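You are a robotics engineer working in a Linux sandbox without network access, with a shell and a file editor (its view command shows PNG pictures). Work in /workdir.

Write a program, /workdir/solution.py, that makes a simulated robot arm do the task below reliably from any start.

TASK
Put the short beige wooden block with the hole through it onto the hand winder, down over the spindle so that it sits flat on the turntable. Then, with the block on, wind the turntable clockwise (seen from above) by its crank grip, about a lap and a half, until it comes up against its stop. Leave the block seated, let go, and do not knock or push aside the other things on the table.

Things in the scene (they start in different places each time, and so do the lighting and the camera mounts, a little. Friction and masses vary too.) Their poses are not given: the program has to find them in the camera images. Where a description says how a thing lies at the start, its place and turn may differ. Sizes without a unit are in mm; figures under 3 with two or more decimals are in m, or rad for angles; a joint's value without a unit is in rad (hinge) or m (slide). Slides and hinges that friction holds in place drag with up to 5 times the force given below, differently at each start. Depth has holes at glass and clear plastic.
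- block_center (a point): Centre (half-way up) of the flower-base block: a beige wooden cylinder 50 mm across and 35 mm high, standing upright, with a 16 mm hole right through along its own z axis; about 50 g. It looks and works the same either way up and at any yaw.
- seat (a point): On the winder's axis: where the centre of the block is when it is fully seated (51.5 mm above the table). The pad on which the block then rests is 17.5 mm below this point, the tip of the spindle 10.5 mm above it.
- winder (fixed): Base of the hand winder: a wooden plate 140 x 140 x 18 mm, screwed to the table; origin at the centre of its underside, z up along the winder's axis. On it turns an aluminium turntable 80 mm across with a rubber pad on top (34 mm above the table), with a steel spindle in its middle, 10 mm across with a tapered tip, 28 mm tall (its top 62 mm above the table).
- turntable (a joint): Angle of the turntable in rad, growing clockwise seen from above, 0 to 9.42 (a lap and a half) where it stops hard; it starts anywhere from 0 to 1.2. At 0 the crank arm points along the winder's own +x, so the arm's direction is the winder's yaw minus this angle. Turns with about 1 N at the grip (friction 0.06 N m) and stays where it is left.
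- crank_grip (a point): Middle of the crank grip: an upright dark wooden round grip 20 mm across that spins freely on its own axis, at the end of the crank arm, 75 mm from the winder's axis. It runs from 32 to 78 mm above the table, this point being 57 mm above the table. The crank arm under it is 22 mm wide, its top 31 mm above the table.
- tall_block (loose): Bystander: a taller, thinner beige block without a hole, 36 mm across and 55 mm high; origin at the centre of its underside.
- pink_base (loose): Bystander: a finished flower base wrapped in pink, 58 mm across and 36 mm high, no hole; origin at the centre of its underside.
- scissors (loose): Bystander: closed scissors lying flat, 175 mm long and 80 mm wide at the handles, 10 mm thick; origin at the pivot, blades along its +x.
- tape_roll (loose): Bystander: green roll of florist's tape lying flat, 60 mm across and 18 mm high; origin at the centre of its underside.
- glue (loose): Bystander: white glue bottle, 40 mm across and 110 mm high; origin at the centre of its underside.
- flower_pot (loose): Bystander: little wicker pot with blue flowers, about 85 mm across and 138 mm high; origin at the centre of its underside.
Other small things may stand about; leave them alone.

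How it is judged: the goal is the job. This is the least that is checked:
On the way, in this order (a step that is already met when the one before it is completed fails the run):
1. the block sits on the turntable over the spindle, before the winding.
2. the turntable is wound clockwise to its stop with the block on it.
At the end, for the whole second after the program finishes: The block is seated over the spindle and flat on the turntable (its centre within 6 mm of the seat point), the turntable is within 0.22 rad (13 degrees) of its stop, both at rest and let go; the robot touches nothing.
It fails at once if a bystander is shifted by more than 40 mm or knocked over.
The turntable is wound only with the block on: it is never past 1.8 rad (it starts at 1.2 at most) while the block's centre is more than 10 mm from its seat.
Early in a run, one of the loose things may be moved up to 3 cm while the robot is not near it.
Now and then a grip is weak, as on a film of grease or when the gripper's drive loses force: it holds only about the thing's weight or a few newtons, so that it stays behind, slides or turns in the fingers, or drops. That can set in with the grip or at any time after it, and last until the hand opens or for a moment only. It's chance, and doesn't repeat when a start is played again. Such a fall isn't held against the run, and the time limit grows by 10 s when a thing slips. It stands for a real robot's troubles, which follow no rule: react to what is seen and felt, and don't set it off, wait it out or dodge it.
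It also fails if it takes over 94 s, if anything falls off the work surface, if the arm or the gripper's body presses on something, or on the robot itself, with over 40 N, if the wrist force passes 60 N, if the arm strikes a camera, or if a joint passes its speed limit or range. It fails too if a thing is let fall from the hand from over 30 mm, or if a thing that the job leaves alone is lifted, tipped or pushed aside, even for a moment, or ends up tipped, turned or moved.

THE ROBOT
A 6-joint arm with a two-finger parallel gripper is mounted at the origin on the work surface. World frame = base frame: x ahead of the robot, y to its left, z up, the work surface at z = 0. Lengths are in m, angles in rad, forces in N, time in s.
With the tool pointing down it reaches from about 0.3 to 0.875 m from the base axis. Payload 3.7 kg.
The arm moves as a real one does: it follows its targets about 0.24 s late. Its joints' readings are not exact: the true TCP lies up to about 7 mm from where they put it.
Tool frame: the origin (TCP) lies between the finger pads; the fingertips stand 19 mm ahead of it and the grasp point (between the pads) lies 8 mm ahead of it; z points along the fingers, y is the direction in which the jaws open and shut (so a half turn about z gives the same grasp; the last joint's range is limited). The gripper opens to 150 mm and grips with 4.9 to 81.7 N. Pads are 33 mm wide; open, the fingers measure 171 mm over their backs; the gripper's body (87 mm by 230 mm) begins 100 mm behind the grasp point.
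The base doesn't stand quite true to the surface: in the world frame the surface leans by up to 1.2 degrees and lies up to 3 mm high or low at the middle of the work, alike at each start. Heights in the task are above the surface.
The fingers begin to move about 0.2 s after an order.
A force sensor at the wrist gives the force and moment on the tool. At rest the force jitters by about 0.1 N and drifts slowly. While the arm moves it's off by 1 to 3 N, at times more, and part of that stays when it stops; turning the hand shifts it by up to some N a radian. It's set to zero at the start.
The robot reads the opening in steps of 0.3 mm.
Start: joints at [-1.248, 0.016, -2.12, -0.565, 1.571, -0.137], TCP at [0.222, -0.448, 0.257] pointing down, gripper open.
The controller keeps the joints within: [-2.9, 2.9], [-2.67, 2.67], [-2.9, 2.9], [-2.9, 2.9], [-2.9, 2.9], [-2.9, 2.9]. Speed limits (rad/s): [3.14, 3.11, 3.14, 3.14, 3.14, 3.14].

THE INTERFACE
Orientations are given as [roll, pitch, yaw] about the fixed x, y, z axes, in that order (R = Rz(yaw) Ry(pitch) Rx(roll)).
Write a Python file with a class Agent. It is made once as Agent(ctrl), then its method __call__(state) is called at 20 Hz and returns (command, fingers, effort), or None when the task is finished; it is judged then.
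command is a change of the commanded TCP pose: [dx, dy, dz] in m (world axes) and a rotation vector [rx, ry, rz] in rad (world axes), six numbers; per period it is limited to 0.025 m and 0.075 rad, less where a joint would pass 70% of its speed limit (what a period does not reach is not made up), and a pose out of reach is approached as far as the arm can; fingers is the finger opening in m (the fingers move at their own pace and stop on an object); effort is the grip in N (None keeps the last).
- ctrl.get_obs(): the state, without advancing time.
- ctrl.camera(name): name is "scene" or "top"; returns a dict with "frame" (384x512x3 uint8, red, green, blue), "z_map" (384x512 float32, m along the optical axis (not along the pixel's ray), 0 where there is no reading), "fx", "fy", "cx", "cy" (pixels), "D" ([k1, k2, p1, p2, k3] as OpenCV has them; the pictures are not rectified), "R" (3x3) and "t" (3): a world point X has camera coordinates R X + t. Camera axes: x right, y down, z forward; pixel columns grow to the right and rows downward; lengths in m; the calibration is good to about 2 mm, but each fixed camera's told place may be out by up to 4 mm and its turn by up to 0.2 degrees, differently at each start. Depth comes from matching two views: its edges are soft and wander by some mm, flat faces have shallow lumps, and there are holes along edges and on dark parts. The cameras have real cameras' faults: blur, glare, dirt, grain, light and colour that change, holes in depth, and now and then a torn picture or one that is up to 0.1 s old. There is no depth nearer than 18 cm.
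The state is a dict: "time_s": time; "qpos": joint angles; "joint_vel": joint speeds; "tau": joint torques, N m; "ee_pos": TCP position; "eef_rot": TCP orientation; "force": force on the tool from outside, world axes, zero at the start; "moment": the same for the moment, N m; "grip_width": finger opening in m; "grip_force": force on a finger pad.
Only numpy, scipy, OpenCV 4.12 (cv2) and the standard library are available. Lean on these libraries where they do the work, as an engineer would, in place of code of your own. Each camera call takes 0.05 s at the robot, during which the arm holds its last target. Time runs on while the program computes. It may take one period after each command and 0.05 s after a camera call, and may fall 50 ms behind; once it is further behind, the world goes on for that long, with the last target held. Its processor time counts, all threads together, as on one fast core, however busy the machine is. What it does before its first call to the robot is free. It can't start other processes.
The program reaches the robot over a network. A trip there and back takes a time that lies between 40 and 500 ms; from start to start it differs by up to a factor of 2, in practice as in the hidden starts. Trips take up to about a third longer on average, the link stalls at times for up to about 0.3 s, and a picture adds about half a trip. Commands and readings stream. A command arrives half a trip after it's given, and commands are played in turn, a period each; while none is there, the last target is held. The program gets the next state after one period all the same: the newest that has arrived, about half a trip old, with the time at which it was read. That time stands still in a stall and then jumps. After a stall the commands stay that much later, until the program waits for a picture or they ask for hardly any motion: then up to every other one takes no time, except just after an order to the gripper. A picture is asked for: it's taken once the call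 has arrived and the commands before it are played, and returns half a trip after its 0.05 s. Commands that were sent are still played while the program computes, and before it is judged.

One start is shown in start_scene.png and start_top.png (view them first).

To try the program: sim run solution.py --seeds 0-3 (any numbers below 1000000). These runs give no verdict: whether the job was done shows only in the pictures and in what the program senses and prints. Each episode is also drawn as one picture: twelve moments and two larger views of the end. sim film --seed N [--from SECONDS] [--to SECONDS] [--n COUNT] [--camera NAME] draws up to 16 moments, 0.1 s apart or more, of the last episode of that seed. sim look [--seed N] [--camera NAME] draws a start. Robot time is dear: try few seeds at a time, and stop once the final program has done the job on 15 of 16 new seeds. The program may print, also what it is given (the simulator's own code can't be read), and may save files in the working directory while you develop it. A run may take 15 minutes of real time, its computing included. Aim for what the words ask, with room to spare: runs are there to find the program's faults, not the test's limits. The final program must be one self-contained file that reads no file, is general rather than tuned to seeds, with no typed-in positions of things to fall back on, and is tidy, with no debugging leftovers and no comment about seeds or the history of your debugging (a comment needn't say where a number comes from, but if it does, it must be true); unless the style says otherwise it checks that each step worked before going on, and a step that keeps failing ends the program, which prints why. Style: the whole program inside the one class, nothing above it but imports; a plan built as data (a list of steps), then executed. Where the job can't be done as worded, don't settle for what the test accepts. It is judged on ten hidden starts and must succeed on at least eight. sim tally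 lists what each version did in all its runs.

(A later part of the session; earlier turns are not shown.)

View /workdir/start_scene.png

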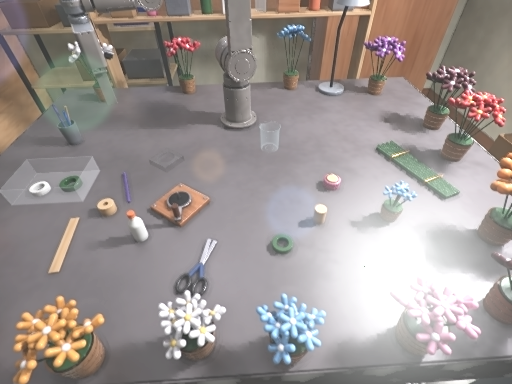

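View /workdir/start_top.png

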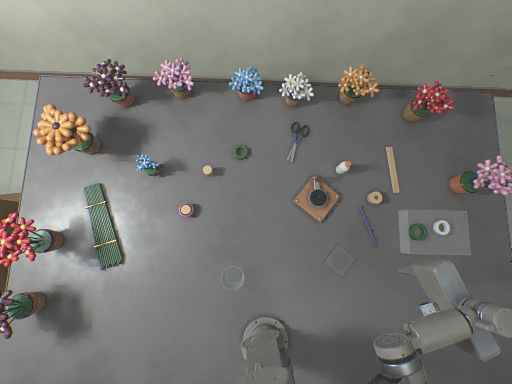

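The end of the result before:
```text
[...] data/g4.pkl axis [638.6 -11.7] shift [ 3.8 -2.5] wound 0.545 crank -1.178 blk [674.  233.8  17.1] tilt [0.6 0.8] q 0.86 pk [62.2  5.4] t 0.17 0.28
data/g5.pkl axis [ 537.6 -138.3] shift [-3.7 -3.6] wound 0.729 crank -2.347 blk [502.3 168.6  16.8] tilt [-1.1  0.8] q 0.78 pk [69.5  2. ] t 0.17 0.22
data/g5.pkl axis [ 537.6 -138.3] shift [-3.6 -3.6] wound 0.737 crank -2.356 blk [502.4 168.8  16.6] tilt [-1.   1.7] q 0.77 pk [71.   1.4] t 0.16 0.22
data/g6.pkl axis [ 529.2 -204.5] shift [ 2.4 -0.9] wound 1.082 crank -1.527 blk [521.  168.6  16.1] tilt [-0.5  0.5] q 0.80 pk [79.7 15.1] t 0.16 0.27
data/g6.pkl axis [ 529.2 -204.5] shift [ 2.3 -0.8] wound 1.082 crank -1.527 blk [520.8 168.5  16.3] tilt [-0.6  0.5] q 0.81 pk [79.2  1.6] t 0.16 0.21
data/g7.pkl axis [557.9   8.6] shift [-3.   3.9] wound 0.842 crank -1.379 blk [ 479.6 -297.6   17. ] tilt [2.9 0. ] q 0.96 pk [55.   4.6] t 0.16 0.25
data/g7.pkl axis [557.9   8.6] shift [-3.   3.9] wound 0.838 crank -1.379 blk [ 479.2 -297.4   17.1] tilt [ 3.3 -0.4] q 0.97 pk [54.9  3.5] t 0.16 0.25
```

```bash
cd /workdir; cat > devtail.py <<'E'

import pickle, time as _t
np.set_printoptions(precision=1, suppress=True)
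_Base = Agent
class Agent(_Base):
    def __init__(s, ctrl):
        s.log=[]; s.views=[]; s.step=''; s.saved=0
        for n in 'find_winder find_block approach_block pick_block carry_block align_block lower_block check_seat take_crank wind_crank check_result'.split():
            def mk(n):
                f=getattr(_Base,n)
                def g():
                    s.step=n; print('%.1f %s'%(s.state['time_s'],n), end=' | ')
                    yield from f(s)
                    if n=='find_winder': print('axis',s.axis*1e3,'crank %.2f wound %.2f'%(s.crank,s.crank_stop+9.42-s.crank), end=' ')
                    if n in('wind_crank','check_result'): print('left %.3f'%(s.crank-s.crank_stop), end=' ')
                    if n=='lower_block': print('bottom %.1f'%((s.measured_tips()[2]+s.in_hand[2]-.0175)*1e3), end=' ')
                    if n=='align_block': print('inhand',s.in_hand*1e3, end=' ')
                    if n=='pick_block': print('yaw %.2f'%(s.pick_yaw-s.facing(s.block)), end=' ')
                    print()
                g.__name__=n; setattr(s,n,g)
            mk(n)
        _Base.__init__(s, ctrl)
    def __call__(s, st):
        r=_Base.__call__(s, st)
        s.log.append((s.step,st,s.target.copy(),getattr(s,'crank',0)))
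        if r is None:
            pickle.dump(dict(log=s.log,views=s.views,a={k:v for k,v in vars(s).items() if isinstance(v,(np.ndarray,float,dict))}),open('/workdir/data/r_%d_%d.pkl'%tuple(np.round(s.axis*1e3)),'wb'))
        return r
    def look(s,n,c):
        v=_Base.look(s,n,c); s.views.append((s.step,n,dict(v,points=v['points'].astype(np.float32),colour=v['colour'].astype(np.uint8)),s.state,s.target.copy(),s.target_rot,s.hand_error.copy())); return v
    def measure_hand(s,v):
        _Base.measure_hand(s,v); print('hand',s.hand_error*1e3,end=' ')
    def fit_block(s,v,g,held=False):
        r=_Base.fit_block(s,v,g,held)
        if r is None: print('fit None',end=' ')
        else: print('fit',(r[0]-[*s.axis,0])*1e3,r[1][:2]*57,end=' ')
        return r
E
cat > dev.sh <<'E'
cat solution.py devtail.py > dev.py; sim run dev.py --seeds $1
E
bash dev.sh 0
```

```text
seed 0: ran (52.76 s, 0.53 s of it while the program computed)
  peaks (forces smoothed over 0.04 s; joint_speed as a share of its limit): {'wrist_N': 32.51, 'joint_speed': 0.47}
  printed:
    0.0 find_winder | axis [523.7  -3.7] crank -2.39 wound 0.89 
    0.0 find_block | fit [ 53.1 321.   17. ] [-1.   0.9] 
    0.0 approach_block | hand [ 3.2 -5.2 11.7] fit [ 56.4 303.5  17.1] [-1.8 -0.2] 
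    6.0 pick_block | yaw -0.26 
    12.0 carry_block | 
    14.0 align_block | fit [-3.1  0.8 98.5] [0.4 2. ] fit [-0.3  0.6 89.3] [0.9 0.3] inhand [-3.6  0.7  6.2] 
    16.6 lower_block | bottom 32.6 
    22.2 check_seat | hand [-0.6 -4.4 13.4] fit [ 0.2  1.  50.9] [-0.8  1.3] 
    23.8 take_crank | 
    28.8 wind_crank | left 0.013 
    48.8 check_result | fit [-4.  -0.1 50.6] [0.1 0.8] left 0.017 
    50.7 s: the block is seated and the crank is at its stop.
seed 0 drawn, picture: /workdir/pics/film_12_0.png
1 run
```

View /workdir/pics/film_12_0.png

```bash
cd /workdir; cat > pl.py <<'E'
import pickle,numpy as np,sys
np.set_printoptions(precision=1,suppress=True,linewidth=150)
d=pickle.load(open(sys.argv[1],'rb'));t0,t1,k=float(sys.argv[2]),float(sys.argv[3]),int(sys.argv[4])
for n,st,p,c in [l for l in d['log'] if t0<=l[1]['time_s']<=t1][::k]:
    print(n[:7],'%.2f'%st['time_s'],p*1e3,(st['ee_pos']-p)*1e3,st['force'],'w %.1f g %.1f c %.2f'%(st['grip_width']*1e3,st['grip_force'],c))
E
f=$(ls data/r_*); python3 pl.py $f 8 12.5 4;python3 pl.py $f 16.5 23 3; python3 pl.py $f 26 46 6; python3 pl.py $f 46 49 2
```

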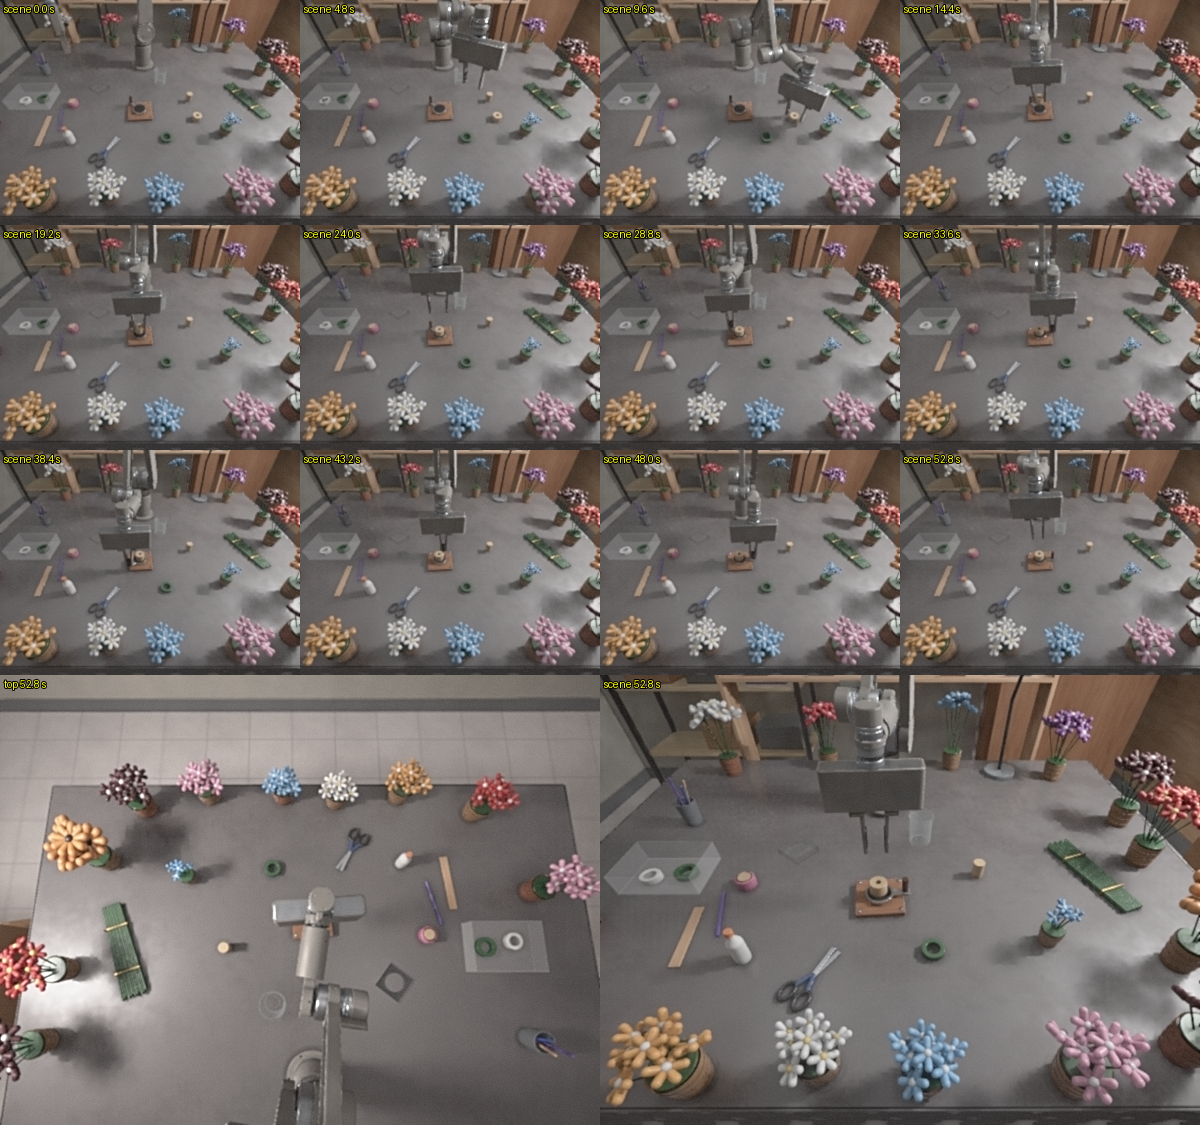

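```text
pick_bl 8.02 [575.8 304.3  63. ] [0.3 0.3 3. ] [-1.1 -0.3  0. ] w 78.1 g 0.0 c -2.39
pick_bl 8.21 [575.8 304.3  63. ] [0.4 0.1 1.6] [-1.3  0.3  0.3] w 78.1 g 0.0 c -2.39
pick_bl 8.41 [575.9 304.4  60. ] [ 0.2 -0.1  3.7] [-1.2 -0.1  0.2] w 78.1 g 0.0 c -2.39
pick_bl 8.62 [576.  304.4  54. ] [-0.  -0.2  9.4] [-1.2 -0.3  0.2] w 78.1 g 0.0 c -2.39
pick_bl 8.81 [576.1 304.5  48. ] [ 0.  -0.2 13. ] [-0.8  0.1 -0.1] w 78.1 g 0.0 c -2.39
pick_bl 9.02 [576.2 304.6  42. ] [-0.2 -0.3 13.1] [-1.1 -0.1  0.5] w 78.1 g 0.0 c -2.39
pick_bl 9.21 [576.3 304.6  36. ] [-0.2 -0.3 13.6] [-1.5 -0.7 -0.5] w 78.1 g 0.0 c -2.39
pick_bl 9.41 [576.4 304.7  30. ] [-0.1 -0.3 13.7] [-1.3  0.   0.9] w 78.1 g 0.0 c -2.39
pick_bl 9.62 [576.5 304.7  24. ] [-0.1 -0.3 13.5] [-0.3 -0.   0.4] w 78.1 g 0.0 c -2.39
pick_bl 9.81 [576.5 304.7  23. ] [-0.  -0.3  8.7] [-1.2 -0.2 -0. ] w 78.1 g 0.0 c -2.39
pick_bl 10.02 [576.5 304.7  23. ] [-0.  -0.3  2.8] [-1.4  0.4 -0.6] w 78.1 g 0.0 c -2.39
pick_bl 10.21 [576.5 304.7  23. ] [ 0.  -0.3  0.8] [-1.1  0.3 -0.1] w 78.1 g 0.0 c -2.39
pick_bl 10.42 [576.5 304.7  23. ] [ 0.1 -0.2  0.5] [-1.1  0.1  0.3] w 78.1 g 0.0 c -2.39
pick_bl 10.61 [576.5 304.7  23. ] [ 0.1 -0.3  0.3] [-1.  -0.1 -0. ] w 76.0 g 0.0 c -2.39
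pick_bl 10.81 [576.5 304.7  23. ] [ 0.1 -0.3  0.3] [-1.  -0.   0.3] w 50.1 g 14.0 c -2.39
pick_bl 11.01 [576.4 304.7  28.8] [ 0.2 -0.2 -5.6] [-1.1 -0.   0.5] w 50.1 g 14.0 c -2.39
pick_bl 11.21 [575.9 304.4  57.1] [  0.6   0.1 -33.9] [-1.2  0.   0.7] w 50.1 g 14.0 c -2.39
pick_bl 11.42 [575.8 304.3  63. ] [ -0.3  -0.3 -34.8] [-1.1 -1.2 -2.7] w 50.1 g 14.0 c -2.39
pick_bl 11.61 [575.8 304.3  63. ] [  0.3  -0.  -12.6] [-1.7 -0.6  0.2] w 50.1 g 14.0 c -2.39
pick_bl 11.81 [575.8 304.3  63. ] [ 0.5  0.  -1.8] [-1.2 -0.1 -0.2] w 50.1 g 14.0 c -2.39
carry_b 12.02 [575.8 304.3  64.9] [-0.2 -0.2 -2.8] [-0.8 -0.  -0.9] w 50.1 g 14.0 c -2.39
carry_b 12.22 [575.3 304.  100.4] [  0.5   0.2 -37.7] [-1.   0.1 -0.5] w 50.1 g 14.0 c -2.39
carry_b 12.41 [574.8 303.7 126.8] [  0.2   0.1 -60.9] [-1.7  0.7 -1.8] w 50.1 g 14.0 c -2.39
lower_b 16.59 [522.8  -0.   93.3] [-0.6  0.4  0. ] [-2.4 -1.  -0.6] w 50.1 g 14.0 c -2.39
lower_b 16.74 [522.9  -0.   90.3] [-0.6  0.3  3. ] [-2.3 -0.9 -0.4] w 50.1 g 14.0 c -2.39
lower_b 16.89 [522.9   0.   87.3] [-0.3  0.3  6.2] [-2.  -1.  -0.4] w 50.1 g 14.0 c -2.39
lower_b 17.05 [522.9   0.   85.7] [0.  0.2 6.9] [-2.1 -1.3 -0.2] w 50.1 g 14.0 c -2.39
lower_b 17.20 [522.9   0.   84.8] [0.7 0.1 5.7] [-2.  -1.3 -0.5] w 50.1 g 14.0 c -2.39
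lower_b 17.35 [523.    0.   83.9] [0.2 0.1 3.7] [-2.4 -1.1 -1. ] w 50.1 g 14.0 c -2.39
lower_b 17.49 [523.    0.1  83. ] [0.1 0.1 3.2] [-2.2 -1.  -0.8] w 50.1 g 14.0 c -2.39
lower_b 17.64 [523.    0.1  82.1] [ 0.1 -0.1  3.1] [-2.1 -0.8 -0.7] w 50.1 g 14.0 c -2.39
lower_b 17.79 [523.    0.1  81.2] [ 0.1 -0.1  3. ] [-2.5 -1.1 -0.5] w 50.1 g 14.0 c -2.39
lower_b 17.95 [523.    0.1  80.3] [ 0.  -0.2  2.9] [-2.4 -0.4 -0.3] w 50.1 g 14.0 c -2.39
lower_b 18.09 [523.    0.1  79.4] [ 0.  -0.2  2.9] [-2.6 -1.  -0.3] w 50.1 g 14.0 c -2.39
lower_b 18.24 [523.    0.1  78.5] [ 0.  -0.2  2.9] [-2.5 -1.3 -0.8] w 50.1 g 14.0 c -2.39
lower_b 18.39 [523.1   0.1  77.6] [ 0.  -0.2  2.9] [-2.2 -1.  -0.2] w 50.1 g 14.0 c -2.39
lower_b 18.54 [523.1   0.1  76.7] [ 0.  -0.2  2.9] [-2.4 -1.  -0.2] w 50.1 g 14.0 c -2.39
lower_b 18.69 [523.1   0.1  75.8] [ 0.  -0.2  2.9] [-2.4 -0.9 -0.5] w 50.1 g 14.0 c -2.39
lower_b 18.84 [523.1   0.1  74.9] [ 0.  -0.2  2.9] [-2.6 -0.6 -0.7] w 50.1 g 14.0 c -2.39
lower_b 18.99 [523.1   0.1  73.5] [-0.  -0.2  3.4] [-2.3 -1.2 -0.6] w 50.1 g 14.0 c -2.39
lower_b 19.15 [523.2   0.2  71.3] [-0.  -0.3  4.7] [-2.2 -1.2 -0.4] w 50.1 g 14.0 c -2.39
lower_b 19.29 [523.2   0.2  69. ] [-0.  -0.3  6. ] [-2.5 -1.1 -0.5] w 50.1 g 14.0 c -2.39
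lower_b 19.44 [523.2   0.2  66.8] [-0.  -0.3  6.7] [-2.5 -0.6 -0.6] w 50.1 g 14.0 c -2.39
lower_b 19.59 [523.3   0.2  64.5] [-0.1 -0.3  6.8] [-2.2 -0.6 -0.6] w 50.1 g 14.0 c -2.39
lower_b 19.75 [523.3   0.3  62.3] [-0.1 -0.4  6.8] [-2.6 -1.  -0.3] w 50.1 g 14.0 c -2.39
lower_b 19.89 [523.3   0.3  60. ] [-0.1 -0.4  6.9] [-2.7 -1.1 -0.5] w 50.1 g 14.0 c -2.39
lower_b 20.05 [523.4   0.3  58.3] [-0.1 -0.4  6.3] [-2.5 -1.2 -0.9] w 50.1 g 14.0 c -2.39
lower_b 20.20 [523.4   0.3  57.7] [-0.  -0.4  4.7] [-2.3 -1.2 -0.2] w 50.1 g 14.0 c -2.39
lower_b 20.34 [523.4   0.3  57.1] [-0.  -0.3  3.2] [-2.1 -1.1 -0.5] w 50.1 g 14.0 c -2.39
lower_b 20.50 [523.4   0.3  56.5] [-0.  -0.2  2.3] [-2.3 -1.1 -0.6] w 50.1 g 14.0 c -2.39
lower_b 20.64 [523.4   0.3  55.9] [ 0.  -0.2  2.2] [-2.1 -1.2 -0.5] w 50.1 g 14.0 c -2.39
lower_b 20.79 [523.4   0.3  55.3] [ 0.1 -0.2  2.1] [-2.2 -1.1 -0.5] w 50.1 g 14.0 c -2.39
lower_b 20.95 [523.4   0.3  54.7] [ 0.  -0.2  2. ] [-2.4 -0.9 -0.3] w 50.1 g 14.0 c -2.39
lower_b 21.10 [523.4   0.3  54.1] [ 0.  -0.2  2. ] [-2.2 -0.8 -0.3] w 50.1 g 14.0 c -2.39
lower_b 21.25 [523.4   0.3  53.5] [ 0.  -0.2  2. ] [-2.  -0.9 -0.4] w 50.1 g 14.0 c -2.39
lower_b 21.40 [523.5   0.3  52.9] [ 0.  -0.2  2. ] [-2.2 -0.5 -0.4] w 50.1 g 14.0 c -2.39
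lower_b 21.54 [523.4   0.3  54.4] [ 0.1 -0.2  0. ] [-4.8 -0.8  4. ] w 50.1 g 14.0 c -2.39
lower_b 21.69 [523.4   0.3  54.4] [ 0.5 -0.2 -0.1] [-7.2 -0.4  9.3] w 50.1 g 14.0 c -2.39
lower_b 21.84 [523.4   0.3  54.4] [ 0.7 -0.2 -0.1] [-8.6 -0.2 12.5] w 50.1 g 14.0 c -2.39
lower_b 22.00 [523.4   0.3  54.4] [ 0.4 -0.2 -0.3] [-2.5 -0.2  0.3] w 53.0 g 0.0 c -2.39
lower_b 22.14 [523.4   0.3  54.4] [-0.2 -0.1 -0.7] [-2.1 -0.7  0.1] w 73.6 g 0.0 c -2.39
check_s 22.30 [523.2   0.2  69.6] [  0.1   0.  -15.4] [-2.3 -0.5  0. ] w 77.8 g 0.0 c -2.39
check_s 22.44 [522.6  -0.2 107.4] [  0.7   0.4 -53. ] [-2.2 -0.6 -0. ] w 78.1 g 0.0 c -2.39
check_s 22.59 [521.9  -0.6 148.9] [  0.1   1.  -91.9] [-3.1 -0.7 -0.2] w 78.1 g 0.0 c -2.39
check_s 22.74 [521.5  -0.8 173.2] [  0.2   1.3 -98. ] [-3.  -0.7  0.7] w 78.1 g 0.0 c -2.39
check_s 22.89 [515.1  -1.2 174.9] [  7.7   1.5 -65.4] [-1.3  1.2 -0.5] w 78.1 g 0.0 c -2.39
take_cr 26.02 [468.4 -51.8  88.4] [ 0.2 -0.2  5.2] [-2.6 -0.8  0.2] w 44.1 g 0.0 c -2.38
take_cr 26.32 [468.6 -51.7  79.4] [ 0.1 -0.3 12.6] [-2.4 -1.   0.3] w 44.1 g 0.0 c -2.38
take_cr 26.63 [468.7 -51.6  70.4] [-0.2 -0.4 13.2] [-2.6 -0.3  0.1] w 44.1 g 0.0 c -2.38
take_cr 26.92 [468.9 -51.6  61.4] [-0.2 -0.5 13.9] [-2.4 -0.5 -0.2] w 44.1 g 0.0 c -2.38
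take_cr 27.23 [469.  -51.5  52.9] [-0.4 -0.6 13.5] [-2.3 -0.7 -0.4] w 44.1 g 0.0 c -2.38
take_cr 27.53 [469.  -51.5  52.9] [ 0.1 -0.3  9. ] [-1.9 -0.8  0.4] w 44.1 g 0.0 c -2.38
take_cr 27.83 [469.  -51.5  52.9] [-0.2 -0.1  1.3] [-2.7 -0.6 -0. ] w 44.1 g 0.0 c -2.38
take_cr 28.13 [469.  -51.5  52.9] [ 0.1 -0.2  0.5] [-2.5 -0.7  0.2] w 44.1 g 0.0 c -2.38
take_cr 28.43 [469.  -51.5  52.9] [ 0.1 -0.2  0.3] [-2.5 -0.9  0.2] w 43.8 g 0.0 c -2.38
take_cr 28.73 [469.  -51.5  52.9] [ 0.  -0.3  0.2] [-3.1 -2.   1.3] w 19.7 g 18.0 c -2.38
wind_cr 29.03 [467.6 -50.1  52.9] [ 1.4 -1.6  0.2] [-3.  -2.1  1.3] w 19.7 g 18.0 c -2.38
wind_cr 29.32 [464.1 -46.   52.9] [ 4.6 -5.4  0.3] [-1.3 -2.9  0.4] w 19.7 g 18.0 c -2.39
wind_cr 29.62 [459. -39.  53.] [  7.4 -10.1   0. ] [-3.9 -3.8  6. ] w 19.7 g 18.0 c -2.43
wind_cr 29.93 [453.5 -28.6  53.3] [  8.5 -15.   -0.3] [-3.9 -4.   6.7] w 19.7 g 18.0 c -2.52
wind_cr 30.15 [449.6 -16.9  53.5] [  8.5 -20.8  -0.5] [-4.9 -4.5  6.7] w 19.7 g 18.0 c -2.62
wind_cr 30.52 [447.7  -4.8  53.8] [  4.8 -21.6  -0.8] [-2.9 -3.4  3.9] w 19.7 g 18.0 c -2.79
wind_cr 30.82 [448.    7.6  53.9] [  1.6 -25.1  -0.7] [-0.1 -2.3 -3.5] w 19.7 g 18.0 c -2.91
wind_cr 31.12 [450.5  19.7  53.8] [ -3.  -25.3  -0.4] [  1.2  -2.7 -10.1] w 19.7 g 18.0 c -3.07
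wind_cr 31.43 [455.2  31.3  53.5] [ -7.8 -24.8   0.1] [  3.6  -3.8 -15.7] w 19.7 g 18.0 c -3.23
wind_cr 31.73 [461.8  42.   52.9] [-12.4 -23.3   0.8] [  2.6  -3.1 -19.3] w 19.7 g 18.0 c -3.40
wind_cr 32.02 [469.4  51.6  52.8] [-15.8 -20.9   0.9] [-11.1   1.1  -2.3] w 19.7 g 18.0 c -3.56
wind_cr 32.33 [478.   60.2  53. ] [-17.7 -17.6   0.6] [-13.9   3.8   3.8] w 19.7 g 18.0 c -3.74
wind_cr 32.62 [487.9  67.2  53.4] [-19.4 -14.6   0.5] [-10.6   4.4   2.9] w 19.7 g 18.0 c -3.91
wind_cr 32.93 [499.   72.3  53.6] [-21.4 -11.4   0.6] [-6.3  0.8 -2.8] w 19.7 g 18.0 c -4.08
wind_cr 33.23 [510.9  75.3  53.8] [-23.3  -8.3   0.5] [-4.9  2.5 -0.4] w 19.7 g 18.0 c -4.24
wind_cr 33.52 [523.1  76.4  54.1] [-24.2  -4.6   0.4] [-6.   2.5  3.6] w 19.7 g 18.0 c -4.40
wind_cr 33.83 [535.4  75.3  54.4] [-24.3  -0.6   0.2] [-3.9  1.4  5.2] w 19.7 g 18.0 c -4.57
wind_cr 34.13 [547.3  72.1  54.8] [-24.1   3.4   0. ] [-4.6 -0.3  5.4] w 19.7 g 18.0 c -4.74
wind_cr 34.43 [558.5  66.8  55.1] [-23.4   7.7  -0.1] [-5.3 -3.3  5.2] w 19.7 g 18.0 c -4.90
wind_cr 34.73 [568.6  59.6  55.3] [-21.8  11.9  -0.2] [-5.  -3.4  5.6] w 19.7 g 18.0 c -5.06
wind_cr 35.02 [577.4  50.9  55.5] [-19.9  15.9  -0.3] [-5.3 -2.6  4.1] w 19.7 g 18.0 c -5.22
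wind_cr 35.33 [584.7  40.8  55.7] [-16.8  19.2  -0.3] [-4.9 -1.1  4. ] w 19.7 g 18.0 c -5.38
wind_cr 35.62 [590.4  29.8  55.8] [-13.8  22.2  -0.2] [-1.9  1.8  0.7] w 19.7 g 18.0 c -5.54
wind_cr 35.92 [594.5  18.3  55.6] [-10.3  24.2   0.1] [ 1.8  4.5 -4. ] w 19.7 g 18.0 c -5.70
wind_cr 36.23 [596.8   6.3  55.3] [-6.5 25.3  0.5] [ 4.1  4.  -6.8] w 19.7 g 18.0 c -5.87
wind_cr 36.53 [597.1  -5.9  55. ] [-2.4 25.4  0.8] [ 4.4  2.1 -4.7] w 19.7 g 18.0 c -6.04
wind_cr 36.83 [595.1 -18.   54.7] [ 1.7 25.3  0.9] [ 1.1  1.4 -1.5] w 19.7 g 18.0 c -6.21
wind_cr 37.12 [591.  -29.6  54.5] [ 6.1 24.5  0.9] [-5.2  0.7  3.8] w 19.7 g 18.0 c -6.37
wind_cr 37.42 [584.3 -40.3  54.8] [11.1 23.3  0.2] [-12.5   3.5  17.9] w 19.7 g 18.0 c -6.53
wind_cr 37.73 [575.9 -49.7  55.2] [15.7 21.1 -0.3] [-9.3  4.2 15.7] w 19.7 g 18.0 c -6.70
wind_cr 38.02 [566.4 -57.7  55.3] [19.3 18.3 -0.4] [-2.5  1.6  6.8] w 19.7 g 18.0 c -6.86
wind_cr 38.33 [556.2 -64.6  55.1] [20.8 14.2 -0.2] [ 5.5 -4.6 -2.5] w 19.7 g 18.0 c -7.04
wind_cr 38.62 [545.2 -69.8  54.7] [22.  10.7  0. ] [ 4.1 -6.5 -4.9] w 19.7 g 18.0 c -7.21
wind_cr 38.93 [533.4 -73.   54.4] [23.1  7.2  0.1] [ 1.9 -3.9 -1.3] w 19.7 g 18.0 c -7.38
wind_cr 39.23 [521.2 -74.2  54.1] [24.5  3.8  0.2] [ 0.2 -3.9 -3. ] w 19.7 g 18.0 c -7.54
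wind_cr 39.53 [508.9 -73.3  53.8] [24.6  0.1  0.3] [ 0.2 -4.8 -4.3] w 19.7 g 18.0 c -7.70
wind_cr 39.83 [497.  -70.4  53.4] [24.8 -3.7  0.5] [-0.9 -5.2 -5.7] w 19.7 g 18.0 c -7.86
wind_cr 40.12 [485.8 -65.5  53. ] [24.  -7.5  0.7] [-0.8 -3.  -6.1] w 19.7 g 18.0 c -8.02
wind_cr 40.43 [475.5 -58.6  52.7] [ 22.3 -11.4   0.8] [-0.  -0.6 -5.8] w 19.7 g 18.0 c -8.19
wind_cr 40.73 [466.6 -49.9  52.5] [ 20.6 -15.6   1. ] [ 1.9  1.8 -5.4] w 19.7 g 18.0 c -8.35
wind_cr 41.02 [459.4 -39.7  52.2] [ 17.8 -19.3   1.1] [ 2.2  2.  -5.1] w 19.7 g 18.0 c -8.51
wind_cr 41.33 [453.8 -28.6  52.1] [ 14.3 -22.4   1. ] [ 2.   0.4 -1.2] w 19.7 g 18.0 c -8.67
wind_cr 41.62 [450.  -16.8  52.3] [ 10.5 -24.7   0.7] [-2.3 -3.6  5.8] w 19.7 g 18.0 c -8.83
wind_cr 41.92 [447.8  -4.7  52.6] [  6.7 -26.2   0.3] [-5.8 -5.5 10.7] w 19.7 g 18.0 c -8.99
wind_cr 42.23 [447.5   7.5  53.2] [  2.5 -26.4  -0.3] [-7.4 -4.1 12.7] w 19.7 g 18.0 c -9.16
wind_cr 42.52 [449.3  19.6  53.7] [ -1.6 -26.5  -0.6] [-5.9 -3.9  7.9] w 19.7 g 18.0 c -9.33
wind_cr 42.83 [453.5  31.2  53.9] [ -6.1 -25.4  -0.6] [ 1.6 -2.7 -2.1] w 19.7 g 18.0 c -9.50
wind_cr 43.13 [459.8  42.   53.9] [-10.6 -23.5  -0.4] [ 3.4 -4.3 -8. ] w 19.7 g 18.0 c -9.67
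wind_cr 43.43 [468.1  51.5  53.8] [-15.1 -21.7  -0. ] [  4.3  -6.  -11.9] w 19.7 g 18.0 c -9.83
wind_cr 43.73 [477.7  59.5  53.6] [-19.1 -19.    0.3] [ 0.2 -4.4 -9.3] w 19.7 g 18.0 c -9.99
wind_cr 44.02 [487.7  66.   53.6] [-21.  -14.9   0.3] [-6.   0.  -0.6] w 19.7 g 18.0 c -10.16
wind_cr 44.33 [495.2  70.   53.9] [-18.3  -9.7   0.2] [-9.1  3.3  2.5] w 19.7 g 18.0 c -10.34
wind_cr 44.62 [500.7  72.3  54. ] [-13.9  -5.7   0.3] [-5.5  1.2  1.8] w 19.7 g 18.0 c -10.50
wind_cr 44.92 [504.5  73.7  54.2] [-9.8 -3.4  0.3] [-5.5  3.3  1.9] w 19.7 g 18.0 c -10.61
wind_cr 45.23 [507.2  74.6  54.3] [-6.8 -2.4  0.2] [-5.6  2.5  3.1] w 19.7 g 18.0 c -10.69
wind_cr 45.52 [509.   75.3  54.4] [-4.7 -1.9  0.1] [-5.1  2.1  3.4] w 19.7 g 18.0 c -10.75
wind_cr 45.83 [510.4  75.7  54.6] [-3.3 -1.7  0. ] [-4.5  0.5  3.5] w 19.7 g 18.0 c -10.79
wind_cr 46.02 [511.3  75.9  54.6] [-2.9 -1.6 -0. ] [-4.1 -1.2  2.7] w 19.7 g 18.0 c -10.81
wind_cr 46.12 [511.7  75.9  54.7] [-2.8 -1.5 -0. ] [-4.2 -2.2  2.7] w 19.7 g 18.0 c -10.81
wind_cr 46.23 [512.2  75.9  54.7] [-2.7 -1.4 -0.1] [-3.9 -3.2  2.3] w 19.7 g 18.0 c -10.82
wind_cr 46.33 [512.6  75.9  54.7] [-2.8 -1.3 -0.1] [-3.6 -4.1  1.5] w 19.7 g 18.0 c -10.83
wind_cr 46.43 [513.1  75.9  54.7] [-2.8 -1.2 -0.1] [-3.3 -4.9  1. ] w 19.7 g 18.0 c -10.83
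wind_cr 46.52 [513.6  75.8  54.8] [-2.9 -1.  -0.1] [-3.2 -5.8  0.6] w 19.7 g 18.0 c -10.84
wind_cr 46.63 [514.   75.7  54.8] [-2.9 -0.9 -0.1] [-3.2 -6.4  0.8] w 19.7 g 18.0 c -10.84
wind_cr 46.73 [514.5  75.7  54.8] [-2.9 -0.8 -0.1] [-3.7 -5.8  0.5] w 19.7 g 18.0 c -10.85
wind_cr 46.83 [515.   75.6  54.8] [-3.  -0.6 -0.1] [-3.7 -5.8  0.7] w 19.7 g 18.0 c -10.86
wind_cr 46.92 [515.4  75.5  54.8] [-3.  -0.5 -0.1] [-3.6 -5.2  0.7] w 19.7 g 18.0 c -10.86
wind_cr 47.02 [515.9  75.5  54.8] [-3.  -0.4 -0.1] [-3.5 -6.1  0.1] w 19.7 g 18.0 c -10.87
wind_cr 47.13 [516.3  75.4  54.8] [-3.  -0.3 -0.1] [-3.6 -5.6  0.3] w 19.7 g 18.0 c -10.87
wind_cr 47.23 [516.8  75.3  54.8] [-3.1 -0.1 -0.1] [-3.4 -5.8 -0.2] w 19.7 g 18.0 c -10.88
wind_cr 47.33 [517.3  75.2  54.8] [-3.1 -0.  -0. ] [-3.5 -5.7  0.1] w 19.7 g 18.0 c -10.89
wind_cr 47.42 [517.7  75.1  54.8] [-3.1  0.1 -0. ] [-3.6 -6.  -0. ] w 19.7 g 18.0 c -10.89
wind_cr 47.53 [518.2  75.1  54.8] [-3.1  0.3 -0. ] [-3.7 -6.  -0.4] w 19.7 g 18.0 c -10.90
wind_cr 47.63 [518.6  75.   54.8] [-3.1  0.4 -0. ] [-3.9 -5.7 -0.4] w 19.7 g 18.0 c -10.90
wind_cr 47.73 [519.1  74.9  54.8] [-3.1  0.5  0. ] [-3.9 -5.6 -0.4] w 19.7 g 18.0 c -10.91
wind_cr 47.83 [519.6  74.8  54.8] [-3.4  0.6 -0.1] [-8.6 -5.6  4.3] w 19.7 g 18.0 c -10.91
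wind_cr 47.93 [518.9  74.9  54.8] [-2.6  0.5 -0.2] [-11.5  -5.5   7.7] w 19.7 g 18.0 c -10.91
wind_cr 48.02 [516.3  75.4  54.6] [ 0.1  0.  -0.1] [-14.7  -5.4  10.9] w 19.7 g 18.0 c -10.91
wind_cr 48.13 [516.3  75.4  54.6] [ 0.2  0.  -0.1] [-18.6  -5.8  14.6] w 19.7 g 18.0 c -10.91
wind_cr 48.23 [516.3  75.4  54.6] [ 0.3  0.  -0.2] [-22.   -5.7  17.6] w 19.7 g 18.0 c -10.91
wind_cr 48.33 [516.3  75.4  54.6] [ 0.4  0.  -0.3] [-25.3  -5.7  21.5] w 19.7 g 18.0 c -10.91
wind_cr 48.42 [516.3  75.4  54.6] [ 0.4  0.  -0.3] [-26.3  -5.4  22.2] w 19.7 g 18.0 c -10.91
wind_cr 48.52 [516.3  75.4  54.6] [ 0.3  0.  -0.2] [-21.2  -5.6  19.9] w 19.7 g 18.0 c -10.91
wind_cr 48.63 [516.3  75.4  54.6] [ 0.3  0.1 -0.1] [-1.4 -4.1  1. ] w 20.3 g 0.7 c -10.91
wind_cr 48.73 [516.3  75.4  54.6] [0.6 1.1 0.2] [-2.  -0.8  0.2] w 31.9 g 0.0 c -10.91
check_r 48.83 [516.2  75.4  56.7] [ 0.9  0.8 -1.6] [-2.3 -0.9  0.1] w 42.3 g 0.0 c -10.91
check_r 48.92 [516.   75.2  72.1] [  0.8   0.7 -17.1] [-2.2 -1.   0.2] w 43.8 g 0.0 c -10.91
```

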